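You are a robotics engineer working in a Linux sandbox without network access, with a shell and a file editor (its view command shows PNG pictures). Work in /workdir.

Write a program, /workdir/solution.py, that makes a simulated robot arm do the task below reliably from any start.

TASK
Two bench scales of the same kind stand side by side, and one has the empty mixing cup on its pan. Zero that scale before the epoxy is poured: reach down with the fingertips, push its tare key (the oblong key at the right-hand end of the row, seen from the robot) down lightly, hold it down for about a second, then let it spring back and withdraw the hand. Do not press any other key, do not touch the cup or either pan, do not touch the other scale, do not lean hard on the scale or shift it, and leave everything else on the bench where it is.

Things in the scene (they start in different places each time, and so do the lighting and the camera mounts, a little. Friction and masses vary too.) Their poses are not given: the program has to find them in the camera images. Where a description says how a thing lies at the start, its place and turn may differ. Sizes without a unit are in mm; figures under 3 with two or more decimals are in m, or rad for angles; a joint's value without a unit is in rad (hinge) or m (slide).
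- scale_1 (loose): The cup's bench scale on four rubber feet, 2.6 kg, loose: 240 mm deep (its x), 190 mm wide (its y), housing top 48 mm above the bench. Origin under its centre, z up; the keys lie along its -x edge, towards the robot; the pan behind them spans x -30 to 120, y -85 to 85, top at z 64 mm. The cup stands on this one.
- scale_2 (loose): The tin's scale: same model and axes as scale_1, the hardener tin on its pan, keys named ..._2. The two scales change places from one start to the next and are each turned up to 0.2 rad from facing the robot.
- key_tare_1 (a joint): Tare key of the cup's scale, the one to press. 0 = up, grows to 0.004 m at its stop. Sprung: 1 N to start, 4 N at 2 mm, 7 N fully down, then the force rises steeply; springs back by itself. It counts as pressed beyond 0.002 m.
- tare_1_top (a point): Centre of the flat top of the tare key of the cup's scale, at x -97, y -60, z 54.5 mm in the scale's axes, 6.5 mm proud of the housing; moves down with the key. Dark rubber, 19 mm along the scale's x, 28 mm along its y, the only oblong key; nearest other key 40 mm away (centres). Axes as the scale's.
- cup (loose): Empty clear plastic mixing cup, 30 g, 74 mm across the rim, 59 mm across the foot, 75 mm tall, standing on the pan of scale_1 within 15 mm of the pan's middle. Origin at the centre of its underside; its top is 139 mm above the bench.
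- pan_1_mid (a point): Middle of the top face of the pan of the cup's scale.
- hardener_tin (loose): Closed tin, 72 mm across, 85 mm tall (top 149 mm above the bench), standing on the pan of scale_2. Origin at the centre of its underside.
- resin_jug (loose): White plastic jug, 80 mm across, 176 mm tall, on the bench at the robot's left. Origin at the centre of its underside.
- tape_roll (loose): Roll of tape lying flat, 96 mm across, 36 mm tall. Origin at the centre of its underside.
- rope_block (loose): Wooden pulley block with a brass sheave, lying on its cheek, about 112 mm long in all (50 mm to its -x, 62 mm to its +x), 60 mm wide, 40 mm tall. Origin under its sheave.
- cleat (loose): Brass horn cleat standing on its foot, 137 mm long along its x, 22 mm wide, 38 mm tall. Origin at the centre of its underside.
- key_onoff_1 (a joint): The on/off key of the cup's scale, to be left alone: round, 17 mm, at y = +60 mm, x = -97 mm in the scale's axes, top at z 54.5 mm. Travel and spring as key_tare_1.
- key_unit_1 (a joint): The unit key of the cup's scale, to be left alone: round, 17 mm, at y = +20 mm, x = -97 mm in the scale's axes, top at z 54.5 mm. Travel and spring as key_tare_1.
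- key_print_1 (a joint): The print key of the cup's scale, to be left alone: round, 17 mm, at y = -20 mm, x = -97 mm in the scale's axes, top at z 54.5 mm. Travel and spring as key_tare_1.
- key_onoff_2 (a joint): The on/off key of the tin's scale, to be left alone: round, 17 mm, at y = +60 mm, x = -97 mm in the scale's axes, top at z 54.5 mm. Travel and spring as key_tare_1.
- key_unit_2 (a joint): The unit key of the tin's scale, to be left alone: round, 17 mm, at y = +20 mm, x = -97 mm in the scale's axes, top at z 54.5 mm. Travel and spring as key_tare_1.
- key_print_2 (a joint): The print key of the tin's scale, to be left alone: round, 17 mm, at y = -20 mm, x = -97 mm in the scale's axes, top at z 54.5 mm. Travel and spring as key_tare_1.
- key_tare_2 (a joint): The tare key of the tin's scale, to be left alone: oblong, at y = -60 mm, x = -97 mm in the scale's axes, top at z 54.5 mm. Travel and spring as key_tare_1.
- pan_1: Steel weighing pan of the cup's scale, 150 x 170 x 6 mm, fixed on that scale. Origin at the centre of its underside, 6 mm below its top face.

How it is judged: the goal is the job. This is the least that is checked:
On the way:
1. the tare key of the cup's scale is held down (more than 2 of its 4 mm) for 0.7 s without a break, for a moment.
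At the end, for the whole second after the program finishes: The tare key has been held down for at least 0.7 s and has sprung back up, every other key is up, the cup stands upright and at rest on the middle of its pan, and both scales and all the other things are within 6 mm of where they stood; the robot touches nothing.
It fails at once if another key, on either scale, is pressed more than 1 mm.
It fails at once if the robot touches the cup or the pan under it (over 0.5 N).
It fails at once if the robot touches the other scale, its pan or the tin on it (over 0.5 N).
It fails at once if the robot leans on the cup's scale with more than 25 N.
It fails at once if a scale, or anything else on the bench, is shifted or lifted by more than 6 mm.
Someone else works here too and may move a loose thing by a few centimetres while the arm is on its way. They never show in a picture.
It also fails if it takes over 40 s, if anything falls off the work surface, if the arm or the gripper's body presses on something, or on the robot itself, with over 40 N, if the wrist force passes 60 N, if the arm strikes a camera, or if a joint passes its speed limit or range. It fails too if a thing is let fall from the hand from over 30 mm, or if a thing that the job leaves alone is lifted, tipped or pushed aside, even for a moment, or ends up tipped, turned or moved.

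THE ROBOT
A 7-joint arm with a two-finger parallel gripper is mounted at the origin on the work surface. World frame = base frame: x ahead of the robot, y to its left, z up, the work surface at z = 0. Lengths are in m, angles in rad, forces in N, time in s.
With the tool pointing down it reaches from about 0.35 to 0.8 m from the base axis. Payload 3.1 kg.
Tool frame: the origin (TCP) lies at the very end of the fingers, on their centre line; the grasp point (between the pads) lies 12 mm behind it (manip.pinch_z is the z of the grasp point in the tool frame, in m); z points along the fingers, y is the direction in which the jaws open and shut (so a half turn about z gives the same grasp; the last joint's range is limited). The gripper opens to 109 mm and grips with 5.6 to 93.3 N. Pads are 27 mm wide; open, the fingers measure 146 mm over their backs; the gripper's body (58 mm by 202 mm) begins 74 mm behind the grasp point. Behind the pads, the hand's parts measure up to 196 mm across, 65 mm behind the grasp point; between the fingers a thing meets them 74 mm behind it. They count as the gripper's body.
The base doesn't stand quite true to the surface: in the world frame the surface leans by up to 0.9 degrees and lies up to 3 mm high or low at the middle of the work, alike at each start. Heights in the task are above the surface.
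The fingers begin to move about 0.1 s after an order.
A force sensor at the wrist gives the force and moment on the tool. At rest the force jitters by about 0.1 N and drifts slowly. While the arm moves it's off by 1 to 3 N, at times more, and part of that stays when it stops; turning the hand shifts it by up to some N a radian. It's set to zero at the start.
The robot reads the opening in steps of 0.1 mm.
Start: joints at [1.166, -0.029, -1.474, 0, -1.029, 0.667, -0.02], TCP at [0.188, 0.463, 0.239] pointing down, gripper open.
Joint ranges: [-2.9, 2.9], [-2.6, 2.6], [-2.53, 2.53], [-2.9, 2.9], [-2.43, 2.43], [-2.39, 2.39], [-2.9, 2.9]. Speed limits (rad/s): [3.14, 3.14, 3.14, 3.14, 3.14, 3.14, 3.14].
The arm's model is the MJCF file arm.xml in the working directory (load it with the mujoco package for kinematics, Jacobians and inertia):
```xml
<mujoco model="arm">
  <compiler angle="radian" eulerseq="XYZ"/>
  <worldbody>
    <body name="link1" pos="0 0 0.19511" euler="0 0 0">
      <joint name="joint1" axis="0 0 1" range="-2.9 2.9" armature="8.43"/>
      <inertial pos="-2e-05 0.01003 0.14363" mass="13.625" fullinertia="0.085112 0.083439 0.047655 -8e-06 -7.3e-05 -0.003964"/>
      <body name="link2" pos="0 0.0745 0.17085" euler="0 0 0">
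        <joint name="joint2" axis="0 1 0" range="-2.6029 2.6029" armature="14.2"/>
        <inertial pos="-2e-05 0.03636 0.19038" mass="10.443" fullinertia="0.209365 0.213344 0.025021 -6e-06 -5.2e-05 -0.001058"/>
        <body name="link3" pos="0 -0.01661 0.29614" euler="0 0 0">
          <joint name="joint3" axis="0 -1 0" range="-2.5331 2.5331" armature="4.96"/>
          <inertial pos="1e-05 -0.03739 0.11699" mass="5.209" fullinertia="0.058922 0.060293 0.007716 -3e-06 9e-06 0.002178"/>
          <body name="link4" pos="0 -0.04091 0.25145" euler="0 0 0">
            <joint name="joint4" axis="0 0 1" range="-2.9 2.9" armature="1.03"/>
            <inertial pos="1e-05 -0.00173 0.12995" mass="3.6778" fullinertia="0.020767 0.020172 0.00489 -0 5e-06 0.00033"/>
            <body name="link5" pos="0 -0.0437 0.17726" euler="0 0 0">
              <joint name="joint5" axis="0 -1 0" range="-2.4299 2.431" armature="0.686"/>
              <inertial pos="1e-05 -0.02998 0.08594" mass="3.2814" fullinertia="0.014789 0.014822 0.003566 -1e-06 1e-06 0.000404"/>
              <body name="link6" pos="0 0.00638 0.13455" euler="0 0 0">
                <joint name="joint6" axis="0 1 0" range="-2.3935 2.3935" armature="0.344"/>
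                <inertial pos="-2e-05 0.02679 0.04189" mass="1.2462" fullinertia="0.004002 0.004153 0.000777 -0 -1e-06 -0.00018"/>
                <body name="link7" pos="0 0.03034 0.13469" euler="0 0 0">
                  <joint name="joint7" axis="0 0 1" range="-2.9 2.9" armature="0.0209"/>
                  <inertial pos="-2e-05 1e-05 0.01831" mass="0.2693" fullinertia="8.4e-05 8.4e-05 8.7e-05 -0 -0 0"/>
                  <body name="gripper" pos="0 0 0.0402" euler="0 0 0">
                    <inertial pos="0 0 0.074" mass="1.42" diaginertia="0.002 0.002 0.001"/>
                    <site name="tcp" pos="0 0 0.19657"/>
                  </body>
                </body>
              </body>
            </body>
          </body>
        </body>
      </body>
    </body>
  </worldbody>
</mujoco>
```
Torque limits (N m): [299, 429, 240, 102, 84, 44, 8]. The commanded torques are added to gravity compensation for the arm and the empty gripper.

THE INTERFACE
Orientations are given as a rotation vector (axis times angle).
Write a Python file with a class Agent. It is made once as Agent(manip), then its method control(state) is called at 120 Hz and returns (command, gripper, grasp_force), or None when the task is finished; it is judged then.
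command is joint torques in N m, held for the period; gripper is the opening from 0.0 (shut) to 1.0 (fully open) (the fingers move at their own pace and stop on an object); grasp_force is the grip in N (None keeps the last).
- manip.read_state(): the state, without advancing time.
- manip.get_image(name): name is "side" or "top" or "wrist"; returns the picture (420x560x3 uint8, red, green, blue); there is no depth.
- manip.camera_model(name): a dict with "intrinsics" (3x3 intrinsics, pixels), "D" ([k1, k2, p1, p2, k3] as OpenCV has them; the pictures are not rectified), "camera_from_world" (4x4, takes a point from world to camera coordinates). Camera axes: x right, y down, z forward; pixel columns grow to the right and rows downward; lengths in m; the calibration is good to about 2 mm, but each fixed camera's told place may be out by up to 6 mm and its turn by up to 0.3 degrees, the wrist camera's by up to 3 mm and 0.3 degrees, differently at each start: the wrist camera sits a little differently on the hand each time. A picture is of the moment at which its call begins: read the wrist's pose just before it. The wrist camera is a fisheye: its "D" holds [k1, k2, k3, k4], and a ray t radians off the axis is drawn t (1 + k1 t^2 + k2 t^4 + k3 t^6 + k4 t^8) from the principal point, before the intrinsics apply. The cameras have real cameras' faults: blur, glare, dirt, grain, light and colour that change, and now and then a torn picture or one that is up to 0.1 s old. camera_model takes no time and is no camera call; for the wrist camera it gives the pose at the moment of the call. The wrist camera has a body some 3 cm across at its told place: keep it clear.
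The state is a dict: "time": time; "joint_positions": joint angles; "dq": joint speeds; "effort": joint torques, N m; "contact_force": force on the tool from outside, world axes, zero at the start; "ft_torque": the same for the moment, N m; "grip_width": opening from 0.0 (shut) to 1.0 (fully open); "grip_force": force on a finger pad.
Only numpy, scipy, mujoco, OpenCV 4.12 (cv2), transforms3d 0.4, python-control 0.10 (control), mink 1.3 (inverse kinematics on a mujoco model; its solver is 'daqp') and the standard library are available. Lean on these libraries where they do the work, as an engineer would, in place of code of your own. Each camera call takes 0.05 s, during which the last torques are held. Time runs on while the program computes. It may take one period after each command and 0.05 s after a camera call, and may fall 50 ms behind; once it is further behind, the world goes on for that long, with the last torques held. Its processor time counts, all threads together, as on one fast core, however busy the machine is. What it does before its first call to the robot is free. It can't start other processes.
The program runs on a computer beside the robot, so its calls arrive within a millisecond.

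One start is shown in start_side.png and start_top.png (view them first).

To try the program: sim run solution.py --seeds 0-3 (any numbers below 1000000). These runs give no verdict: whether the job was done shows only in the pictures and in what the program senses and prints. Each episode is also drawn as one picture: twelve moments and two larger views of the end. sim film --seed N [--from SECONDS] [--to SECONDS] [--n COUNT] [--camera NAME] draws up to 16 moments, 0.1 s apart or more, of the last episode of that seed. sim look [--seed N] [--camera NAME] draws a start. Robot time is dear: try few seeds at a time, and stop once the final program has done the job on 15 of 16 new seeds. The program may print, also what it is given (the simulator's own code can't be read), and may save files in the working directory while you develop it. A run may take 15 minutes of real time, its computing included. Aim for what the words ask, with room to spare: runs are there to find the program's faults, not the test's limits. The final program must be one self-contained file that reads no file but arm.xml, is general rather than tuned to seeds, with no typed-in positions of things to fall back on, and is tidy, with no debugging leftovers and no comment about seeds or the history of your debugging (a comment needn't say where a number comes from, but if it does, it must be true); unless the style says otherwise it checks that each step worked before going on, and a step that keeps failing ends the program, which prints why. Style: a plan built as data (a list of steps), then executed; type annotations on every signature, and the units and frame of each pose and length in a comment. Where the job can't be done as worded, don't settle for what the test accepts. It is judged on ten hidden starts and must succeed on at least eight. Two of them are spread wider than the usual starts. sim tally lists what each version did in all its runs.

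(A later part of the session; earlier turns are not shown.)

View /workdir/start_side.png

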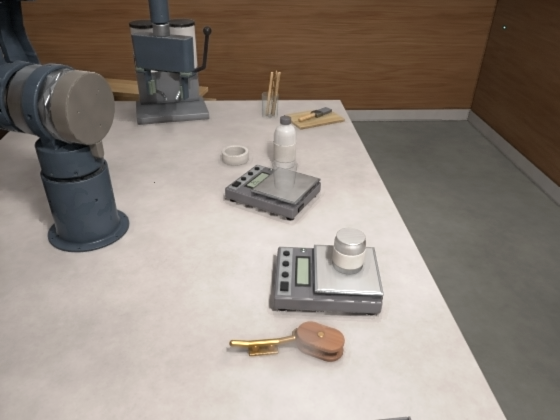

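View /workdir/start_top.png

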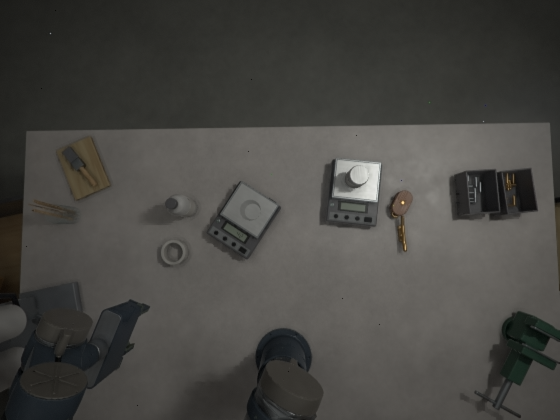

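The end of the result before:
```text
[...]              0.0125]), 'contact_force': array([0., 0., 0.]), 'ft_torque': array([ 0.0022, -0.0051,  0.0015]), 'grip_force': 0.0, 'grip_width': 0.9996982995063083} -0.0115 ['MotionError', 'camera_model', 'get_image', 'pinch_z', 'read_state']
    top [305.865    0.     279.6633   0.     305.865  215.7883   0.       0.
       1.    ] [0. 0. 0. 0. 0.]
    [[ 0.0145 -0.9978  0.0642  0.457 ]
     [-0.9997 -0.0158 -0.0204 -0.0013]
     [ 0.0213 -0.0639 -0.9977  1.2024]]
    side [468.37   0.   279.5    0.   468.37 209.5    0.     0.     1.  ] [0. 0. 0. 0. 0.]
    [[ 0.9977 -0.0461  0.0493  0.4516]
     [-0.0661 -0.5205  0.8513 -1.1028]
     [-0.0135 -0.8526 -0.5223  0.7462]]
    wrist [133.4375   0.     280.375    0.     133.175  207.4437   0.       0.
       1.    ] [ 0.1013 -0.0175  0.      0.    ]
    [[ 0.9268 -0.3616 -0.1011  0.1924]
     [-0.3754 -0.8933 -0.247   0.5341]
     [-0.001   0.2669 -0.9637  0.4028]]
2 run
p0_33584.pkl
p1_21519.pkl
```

```bash
cd /workdir; cat > dev/a.py <<'E'
import pickle,glob,numpy as np,mujoco,cv2
np.set_printoptions(precision=4,suppress=True)
m=mujoco.MjModel.from_xml_path('arm.xml');d=mujoco.MjData(m)
ims=[]
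for f in sorted(glob.glob('data/p*')):
    D=pickle.load(open(f,'rb'))
    d.qpos[:]=D['st']['joint_positions'];mujoco.mj_forward(m,d)
    T=np.eye(4);T[:3,:3]=d.site_xmat[0].reshape(3,3);T[:3,3]=d.site_xpos[0]
    print(T);print(np.linalg.inv(T)@np.linalg.inv(D['wrist'][1]['camera_from_world']))
    ims.append(cv2.resize(D['top'][0][0][110:290,140:440],None,fx=4,fy=4,interpolation=cv2.INTER_CUBIC))
cv2.imwrite('pics/a.png',np.vstack(ims)[...,::-1])
E
python dev/a.py; for s in 3 4 5 6 7 8 9 10 11 12 13 14; do sim look --seed $s --camera top >/dev/null; done; python -c "
import cv2,numpy as np
I=[cv2.imread(f'pics/look_{s}.png')[90:300,60:500] for s in range(3,15)]
cv2.imwrite('pics/b.png',np.vstack([np.hstack(I[i:i+3]) for i in range(0,12,3)]))"
```

View /workdir/pics/a.png

View /workdir/pics/b.png

```text
[[-0.3751 -0.9269 -0.0101  0.1841]
 [-0.9267  0.3752 -0.0206  0.4566]
 [ 0.0229  0.0017 -0.9997  0.2282]
 [ 0.      0.      0.      1.    ]]
[[ 0.0003  0.9696  0.2448 -0.0709]
 [-1.      0.0004 -0.0005  0.0217]
 [-0.0006 -0.2448  0.9696 -0.1762]
 [ 0.      0.      0.      1.    ]]
[[-0.3751 -0.9269 -0.0101  0.1841]
 [-0.9267  0.3752 -0.0206  0.4566]
 [ 0.0229  0.0017 -0.9997  0.2282]
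 [ 0.      0.      0.      1.    ]]
[[ 0.0003  0.9696  0.2448 -0.0709]
 [-1.      0.0004 -0.0005  0.0217]
 [-0.0006 -0.2448  0.9696 -0.1762]
 [ 0.      0.      0.      1.    ]]
```

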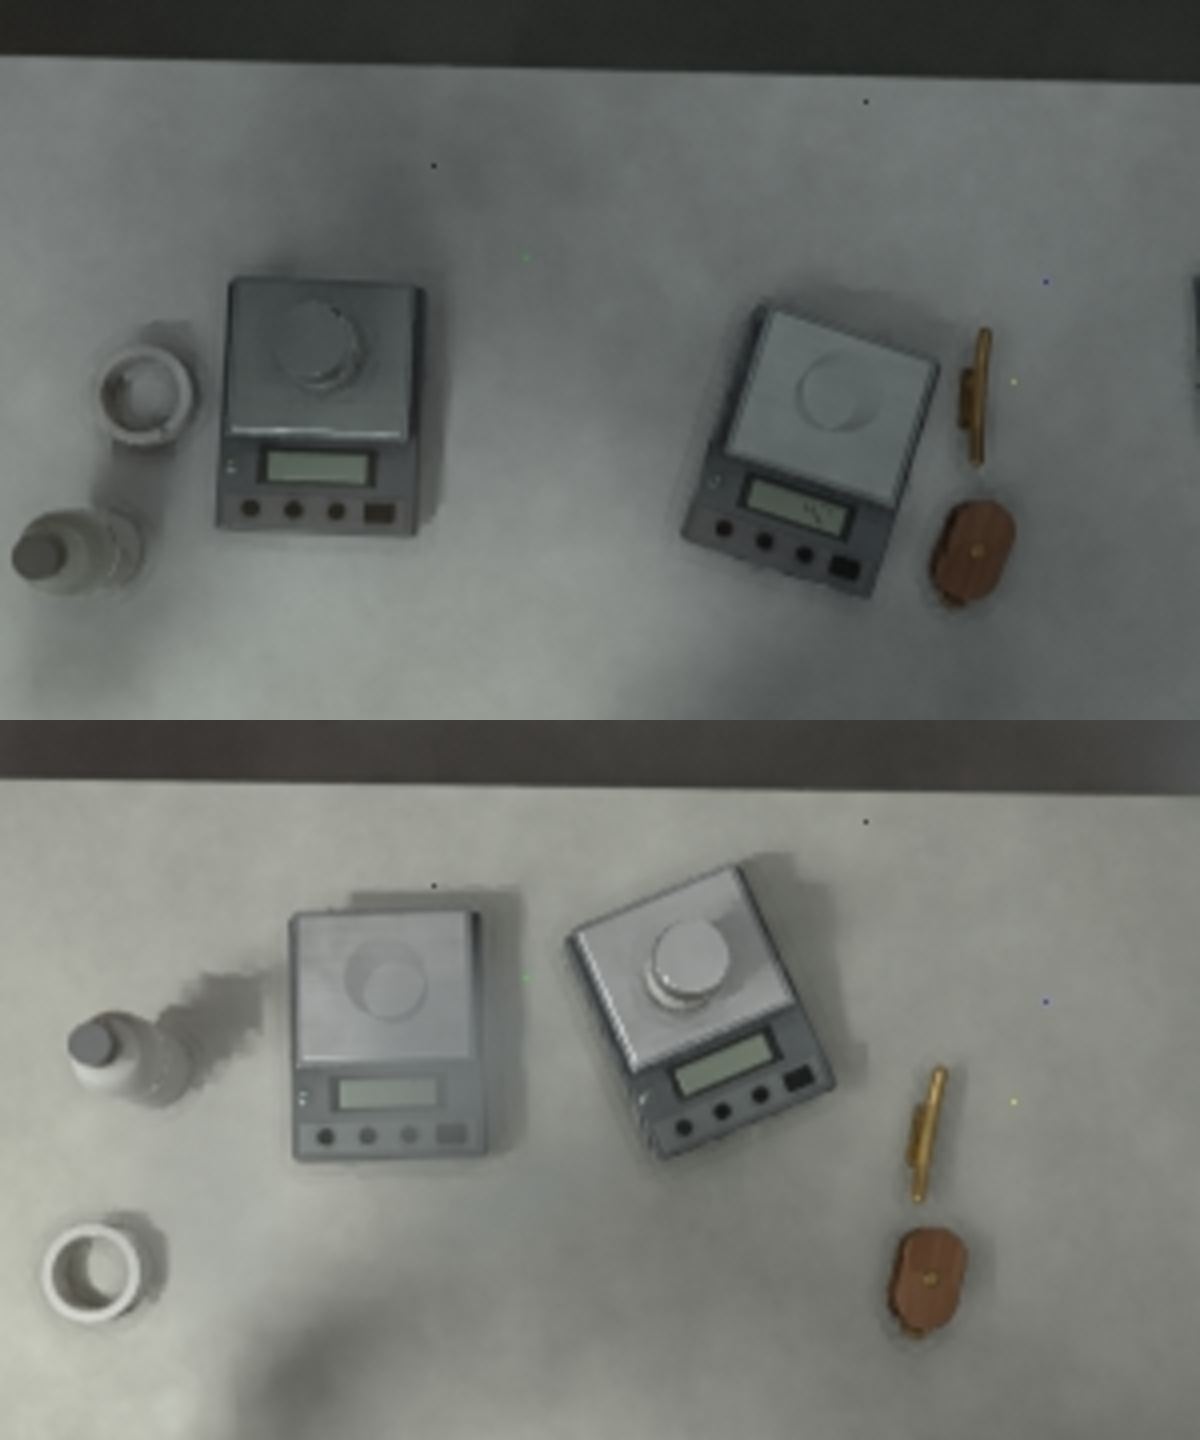

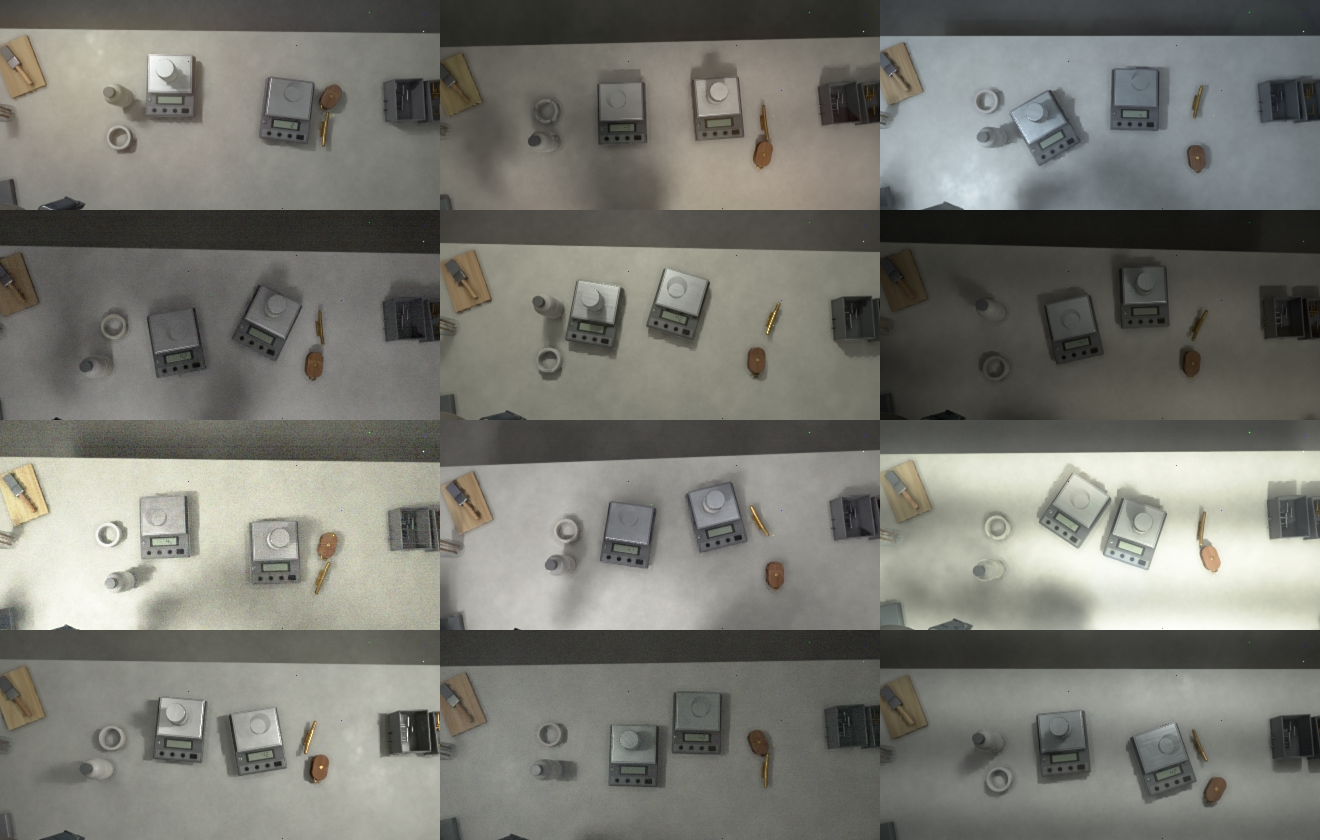

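```bash
cd /workdir; mkdir -p data/top data/side; for s in 2 3 4 5 6 7 8 9 10 11 12 13 14; do cp pics/look_$s.png data/top/$s.png; done; for s in 3 4 5 6 7 8 9 10 11 12 13 14; do sim look --seed $s --camera side >/dev/null; cp pics/look_$s.png data/side/$s.png; done; python -c "
import cv2,numpy as np
I=[cv2.resize(cv2.imread(f'data/side/{s}.png')[110:340,190:430],None,fx=1.7,fy=1.7,interpolation=cv2.INTER_CUBIC) for s in range(3,15)]
cv2.imwrite('pics/b.png',np.vstack([np.hstack(I[i:i+4]) for i in range(0,12,4)]))"
cat > dev/a.py <<'E'
import pickle,glob,numpy as np,cv2
ims=[]
for f in sorted(glob.glob('data/p*')):
    D=pickle.load(open(f,'rb'))
    c=D['top'][1];K=np.array(c['intrinsics']);T=np.array(c['camera_from_world'])
    X,Y=np.meshgrid(np.arange(.80,.40,-.0007),np.arange(.45,-.45,-.0007),indexing='ij')
    P=np.stack([X,Y,X*0+.05],-1)@T[:3,:3].T+T[:3,3];uv=(P/P[...,2:])@K.T
    ims.append(cv2.remap(D['top'][0][0],uv[...,0].astype('f4'),uv[...,1].astype('f4'),cv2.INTER_CUBIC))
cv2.imwrite('pics/a.png',np.vstack(ims)[...,::-1])
E
python dev/a.py
```

View /workdir/pics/b.png

View /workdir/pics/a.png

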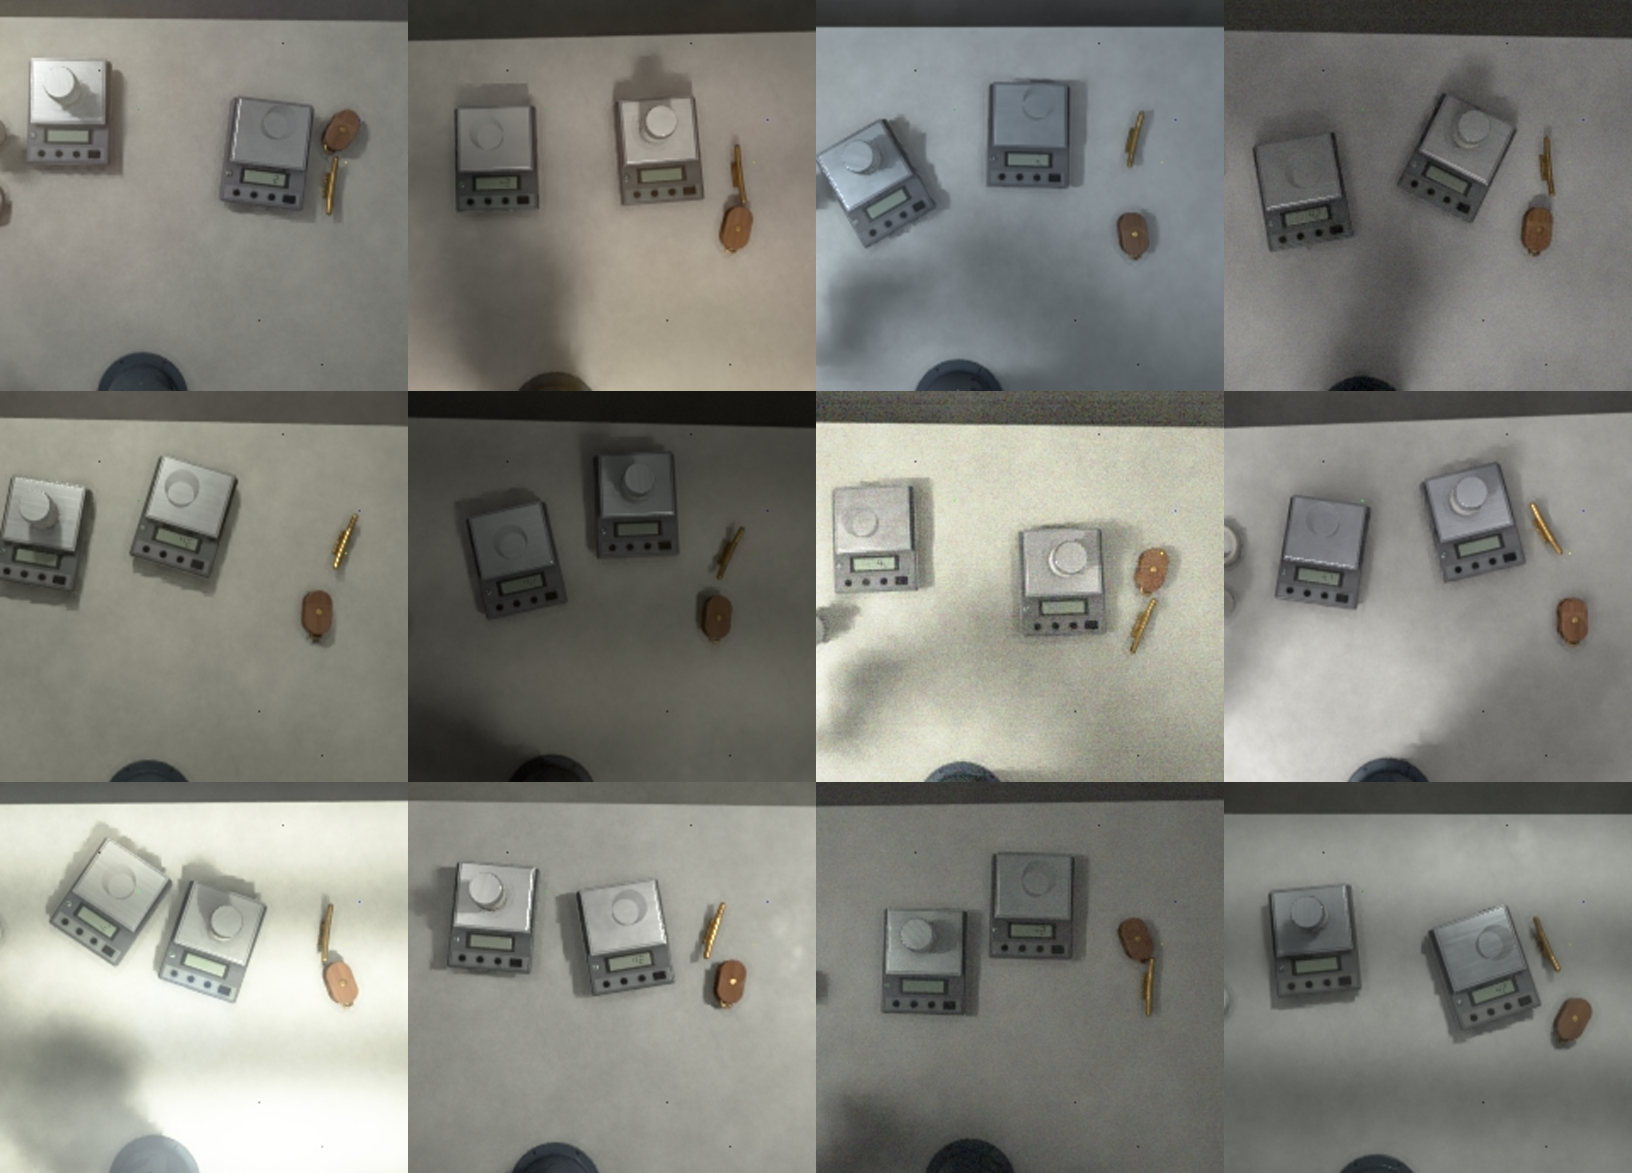

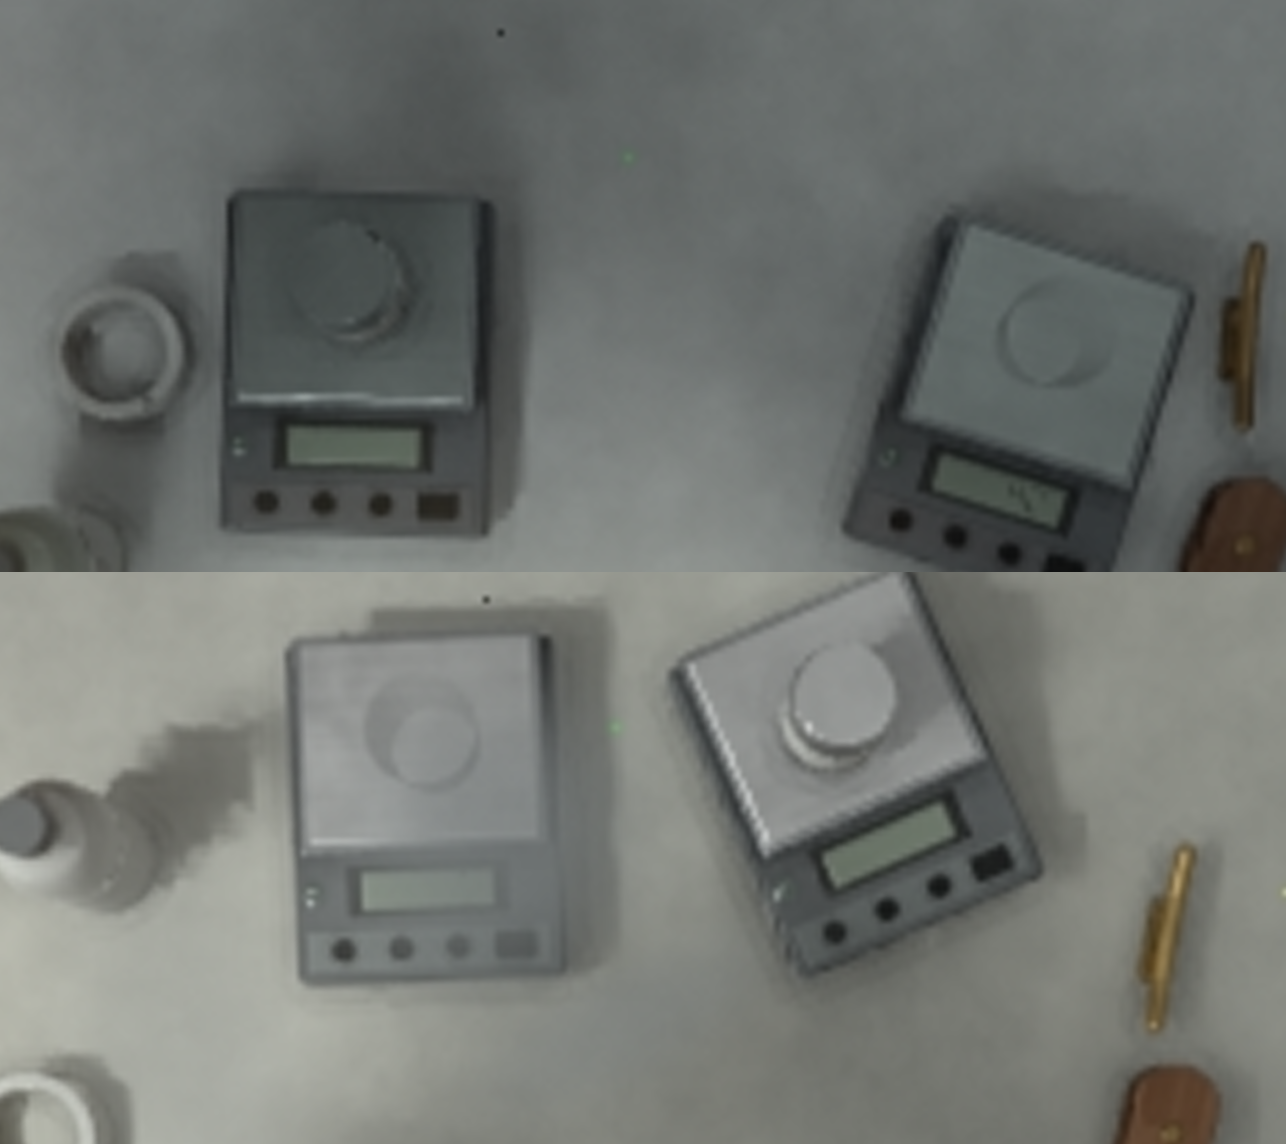

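```bash
cd /workdir; ls -lt pics | head -40; sim look --seed 3 --camera side
```

```text
total 9316
-rw-r--r-- 1 agent agent  849272 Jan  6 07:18 a.png
-rw-r--r-- 1 agent agent 1994992 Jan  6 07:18 b.png
-rw-r--r-- 1 agent agent  248142 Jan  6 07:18 look_26.png
-rw-r--r-- 1 agent agent  172566 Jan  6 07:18 look_25.png
-rw-r--r-- 1 agent agent  234362 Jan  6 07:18 look_24.png
-rw-r--r-- 1 agent agent  243540 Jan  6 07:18 look_23.png
-rw-r--r-- 1 agent agent  210831 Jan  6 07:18 look_22.png
-rw-r--r-- 1 agent agent  242711 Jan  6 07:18 look_21.png
-rw-r--r-- 1 agent agent  246093 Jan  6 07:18 look_20.png
-rw-r--r-- 1 agent agent  238824 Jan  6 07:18 look_19.png
-rw-r--r-- 1 agent agent  261642 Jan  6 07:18 look_18.png
-rw-r--r-- 1 agent agent  266235 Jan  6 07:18 look_17.png
-rw-r--r-- 1 agent agent  235474 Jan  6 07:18 look_16.png
-rw-r--r-- 1 agent agent  210756 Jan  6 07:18 look_15.png
-rw-r--r-- 1 agent agent  240411 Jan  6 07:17 look_14.png
-rw-r--r-- 1 agent agent  328584 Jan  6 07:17 look_13.png
-rw-r--r-- 1 agent agent  255668 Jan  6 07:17 look_12.png
-rw-r--r-- 1 agent agent  243933 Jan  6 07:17 look_11.png
-rw-r--r-- 1 agent agent  263225 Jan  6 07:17 look_10.png
-rw-r--r-- 1 agent agent  425510 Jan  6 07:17 look_9.png
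-rw-r--r-- 1 agent agent  220638 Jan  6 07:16 look_8.png
-rw-r--r-- 1 agent agent  218691 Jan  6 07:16 look_7.png
-rw-r--r-- 1 agent agent  336981 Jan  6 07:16 look_6.png
-rw-r--r-- 1 agent agent  219156 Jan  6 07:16 look_5.png
-rw-r--r-- 1 agent agent  215427 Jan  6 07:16 look_4.png
-rw-r--r-- 1 agent agent  252645 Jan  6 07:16 look_3.png
-rw-r--r-- 1 agent agent  304435 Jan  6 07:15 look_2.png
-rw-r--r-- 1 agent agent  295047 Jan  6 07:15 look_1.png
picture: /workdir/pics/look_27.png
```

```bash
cd /workdir; for s in 3 4 5 6 7 8 9 10 11 12 13 14; do cp pics/look_$((s+12)).png data/side/$s.png; done; python -c "
import cv2,numpy as np
I=[cv2.resize(cv2.imread(f'data/side/{s}.png')[110:340,190:430],None,fx=1.7,fy=1.7,interpolation=cv2.INTER_CUBIC) for s in range(3,15)]
cv2.imwrite('pics/b.png',np.vstack([np.hstack(I[i:i+4]) for i in range(0,12,4)]))"
```

View /workdir/pics/b.png

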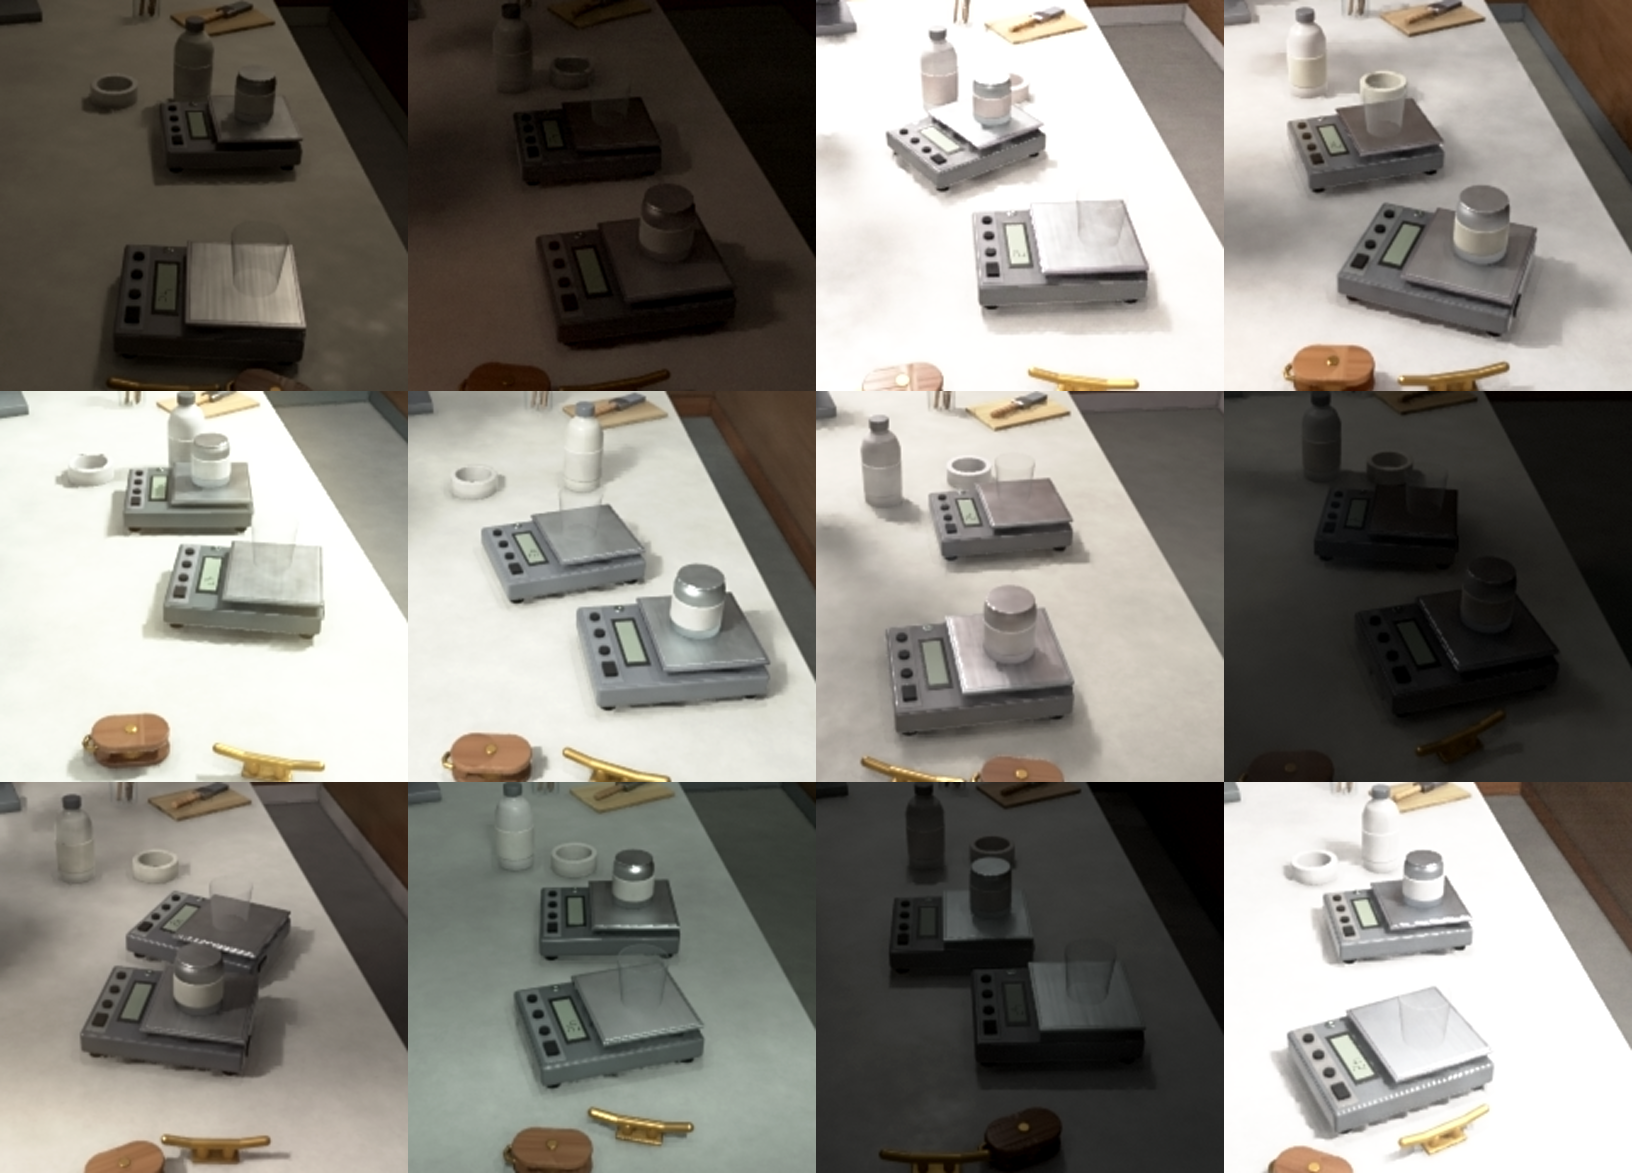

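```bash
cd /workdir; cat > dev/explore.py <<'E'
import numpy as np, pickle, os, cv2, mujoco, mink, time
from scipy.spatial.transform import Rotation as R
cv2.setNumThreads(1)
DT=1/120
def tmpl(yaw,res=.004,half=40):
    s=4;g=-(np.arange((2*half+1)*s)-((2*half+1)*s-1)/2)*res/s
    X,Y=np.meshgrid(g,g,indexing='ij');c,n=np.cos(yaw),np.sin(yaw)
    x=c*X+n*Y-.075;y=-n*X+c*Y
    im=np.zeros_like(x)
    im[(abs(x+.057)<.018)&(abs(y)<.055)]=-1
    im[(abs(x+.057)<.013)&(abs(y)<.049)]=.7
    for k in(.06,.02,-.02): im[np.hypot(x+.097,y-k)<.0085]=-1
    im[(abs(x+.097)<.0095)&(abs(y+.06)<.014)]=-1
    im=cv2.resize(im.astype('f4'),(2*half+1,)*2,interpolation=cv2.INTER_AREA)
    return band(cv2.GaussianBlur(im,(0,0),.5))
def band(im): return im-cv2.GaussianBlur(im,(0,0),2.)
YAWS=np.arange(-.9,.91,.06);TM=[tmpl(a,half=21) for a in YAWS]
def find(img,c):
    K=np.array(c['intrinsics']);T=np.array(c['camera_from_world'])
    X,Y=np.meshgrid(np.arange(.86,.2,-.004),np.arange(.6,-.6,-.004),indexing='ij')
    P=np.stack([X,Y,X*0+.052],-1)@T[:3,:3].T+T[:3,3];uv=(P/P[...,2:])@K.T
    g=np.log(img.astype('f4').mean(2)+4)
    r=band(cv2.remap(g,uv[...,0].astype('f4'),uv[...,1].astype('f4'),cv2.INTER_LINEAR))
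    r=r/np.sqrt(cv2.GaussianBlur(r*r,(0,0),3)+.02**2)
    S=np.array([cv2.matchTemplate(r,t,cv2.TM_CCORR_NORMED) for t in TM]);out=[]
    for _ in range(3):
        a,i,j=np.unravel_index(S.argmax(),S.shape);y=YAWS[a]
        out.append((X[i+21,j+21]+.075*np.cos(y),Y[i+21,j+21]+.075*np.sin(y),y,S.max()))
        S[:,max(i-30,0):i+30,max(j-30,0):j+30]=0
    return np.array(out)
class Agent:
    def __init__(s,manip):
        s.m=manip;s.M=mujoco.MjModel.from_xml_path('arm.xml');s.M.opt.gravity[:]=0;s.d=mujoco.MjData(s.M)
        s.cfg=mink.Configuration(s.M);s.ft=mink.FrameTask('tcp','site',1.,.5);s.pt=mink.PostureTask(s.M,[1e-4,2e-3,2e-3,2e-3,2e-3,2e-3,1e-4],gain=.01)
        s.lim=[mink.ConfigurationLimit(s.M)]
        s.g=None;s.I=np.zeros(7);s.log=[];s.shots=[]
    def hold(s,T):
        s.v=np.zeros(7);s.a=np.zeros(7);t=s.st['time']
        while s.st['time']<t+T: yield
    def move(s,p,yaw,T):
        A=s.cfg.get_transform_frame_to_world('tcp','site');p0=A.translation().copy();R0=R.from_matrix(A.rotation().as_matrix())
        R1=R.from_euler('z',yaw)*R.from_euler('y',np.pi);w=(R1*R0.inv()).as_rotvec();t=0
        while t<T:
            t+=DT;u=min(t/T,1);u=u**3*(10-15*u+6*u*u)
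            s.ft.set_target(mink.SE3.from_rotation_and_translation(mink.SO3.from_matrix((R.from_rotvec(w*u)*R0).as_matrix()),p0+u*(p-p0)))
            v=mink.solve_ik(s.cfg,[s.ft,s.pt],DT,'daqp',limits=s.lim);s.cfg.integrate_inplace(v,DT)
            s.a=(v-s.v)/DT;s.v=v
            yield
        yield from s.hold(.3)
    def shot(s,n,tag):
        c=s.m.camera_model(n);s.shots.append((tag,n,s.m.get_image(n),c,s.st))
    def run(s):
        s.cfg.update(s.st['joint_positions']);s.pt.set_target(s.st['joint_positions']);s.v=np.zeros(7);s.a=np.zeros(7)
        s.shot('top','start');t=time.process_time();s.sc=find(*s.shots[0][2:4]);print(s.sc,time.process_time()-t);yield
        s.shot('side','start');yield
        sc=sorted(s.sc[:2].tolist(),key=lambda a:-a[1])
        for k,(x,y,a,_) in enumerate(sc):
            W=lambda u,v,z:np.array([x+np.cos(a)*u-np.sin(a)*v,y+np.sin(a)*u+np.cos(a)*v,z])
            yield from s.move(W(-.16,0,.23),a,2.)
            s.shot('wrist',f'{k}a');yield
            yield from s.move(W(-.16,0,.12),a,1.)
            s.shot('wrist',f'{k}b');yield
            yield from s.move(W(-.097,-.06,.09),a,1.)
            s.shot('wrist',f'{k}c');yield
            yield from s.move(W(-.097,-.06,.23),a,1.)
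        pickle.dump((s.shots,s.log,sc),open(f'data/e_{int(sc[0][0]*1e5)}.pkl','wb'))
    def control(s,st):
        s.st=st
        if s.g is None: s.g=s.run()
        try: next(s.g)
        except StopIteration: return None
        st=s.m.read_state()
        q,dq=st['joint_positions'],st['dq'];s.d.qpos[:]=q;s.d.qvel[:]=dq;mujoco.mj_forward(s.M,s.d)
        M=np.zeros((7,7));mujoco.mj_fullM(s.M,s.d,M) if False else None
        for i in range(7):
            e=np.zeros(7);e[i]=1;r=np.zeros(7);mujoco.mj_mulM(s.M,s.d,r,e);M[i]=r
        e=s.cfg.q-s.v*DT-q;w=22.
        s.I+=e*DT
        tau=M@(s.a+w*w*(e+5*s.I)+2*.9*w*(s.v-dq))+s.d.qfrc_bias
        s.log.append(np.r_[st['time'],q,dq,e,tau,st['contact_force'],s.d.site_xpos[0],s.cfg.data.site_xpos[0],s.v,st['grip_width']])
        return tau,0.,30.
E
cat > dev/t.py <<'E'
import sys;sys.path.insert(0,'dev')
from explore import *
import glob
c=pickle.load(open(glob.glob('data/p0*')[0],'rb'))['top'][1]
np.set_printoptions(precision=2,suppress=True)
for f in glob.glob('data/top/*'): print(f,find(cv2.imread(f),c).ravel())
E
python dev/t.py; python -c "import matplotlib"
```

```text
data/top/14.png [ 0.58  0.12  0.12  0.56  0.53 -0.27  0.3   0.54  0.77  0.12  0.12  0.25]
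data/top/13.png [ 0.53  0.08 -0.    0.63  0.66 -0.16 -0.    0.6   0.69  0.11  0.06  0.26]
data/top/11.png [ 0.58 -0.15 -0.3   0.58  0.67  0.07 -0.6   0.56  0.79 -0.21 -0.24  0.31]
data/top/6.png [ 0.59 -0.2  -0.42  0.64  0.51  0.14  0.18  0.61  0.67  0.13  0.18  0.24]
data/top/8.png [ 0.69 -0.19  0.06  0.64  0.56  0.08  0.24  0.62  0.72  0.08  0.24  0.28]
data/top/3.png [ 0.6  -0.28 -0.12  0.61  0.69  0.16 -0.    0.49  0.78 -0.32 -0.12  0.27]
data/top/4.png [ 0.6  -0.24  0.12  0.56  0.58  0.12  0.06  0.54  0.73  0.16  0.06  0.3 ]
data/top/7.png [ 0.66 -0.09 -0.3   0.59  0.61  0.22 -0.18  0.55  0.8  -0.17 -0.3   0.28]
data/top/2.png [ 0.67 -0.15  0.36  0.57  0.61  0.16  0.48  0.53  0.77  0.21  0.54  0.25]
data/top/12.png [ 0.59 -0.17  0.18  0.59  0.63  0.13 -0.06  0.59  0.75 -0.17  0.18  0.29]
data/top/5.png [ 0.64 -0.16 -0.    0.61  0.52  0.19  0.54  0.54  0.83 -0.13  0.06  0.29]
data/top/9.png [ 0.51 -0.23  0.06  0.64  0.6   0.19  0.06  0.61  0.67 -0.23  0.06  0.26]
data/top/10.png [ 0.65 -0.24  0.24  0.66  0.57  0.1  -0.12  0.62  0.73  0.05 -0.12  0.29]
```

```bash
cd /workdir; sim run dev/explore.py --seeds 0-1; cat > dev/a.py <<'E'
import pickle,glob,numpy as np,cv2
import matplotlib;matplotlib.use('Agg');import matplotlib.pyplot as plt
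rows=[]
for f in sorted(glob.glob('data/e_*')):
    sh,log,sc=pickle.load(open(f,'rb'))
    I=[cv2.resize(s[2][40:260,150:410],None,fx=2,fy=2,interpolation=cv2.INTER_CUBIC) for s in sh if s[1]=='wrist']
    rows+=[np.hstack(I[:3]),np.hstack(I[3:])]
cv2.imwrite('pics/a.png',np.vstack(rows)[...,::-1])
L=np.array(log);t=L[:,0];fig,ax=plt.subplots(5,figsize=(14,14))
ax[0].plot(t,L[:,15:22]);ax[1].plot(t,L[:,22:29]);ax[2].plot(t,L[:,29:32]);ax[3].plot(t,1e3*(L[:,32:35]-L[:,35:38]));ax[4].plot(t,L[:,1:8]);ax[0].legend(range(1,8));plt.tight_layout();plt.savefig('pics/b.png')
print(np.diff(t).max(),L[-1,-1])
E
python dev/a.py
```

View /workdir/pics/a.png

View /workdir/pics/b.png

```text
seed 0: ran (14.32 s, 0.08 s of it while the program computed)
  peaks (forces smoothed over 0.04 s; joint_speed as a share of its limit): {'wrist_N': 2.89, 'joint_speed': 0.29}
  printed:
    [[ 0.66048167 -0.14941797  0.42        0.64947963]
     [ 0.63486504  0.1524973   0.06        0.57233071]
     [ 0.79486504  0.1964973   0.06        0.31132302]] 0.202624119
seed 1: ran (14.3 s, 0.06 s of it while the program computed)
  peaks (forces smoothed over 0.04 s; joint_speed as a share of its limit): {'wrist_N': 2.49, 'joint_speed': 0.27}
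  printed:
    [[ 5.11650237e-01 -2.66164015e-01 -3.00000000e-01  6.81670129e-01]
     [ 5.43000000e-01  2.04000000e-01 -8.88178420e-16  5.94567239e-01]
     [ 7.02192262e-01 -3.02420567e-01 -3.60000000e-01  2.74845332e-01]] 0.18800443
seed 0 drawn, picture: /workdir/pics/film_4_0.png
seed 1 drawn, picture: /workdir/pics/film_4_1.png
2 run
0.05840000000000001 0.004644359115011885
```

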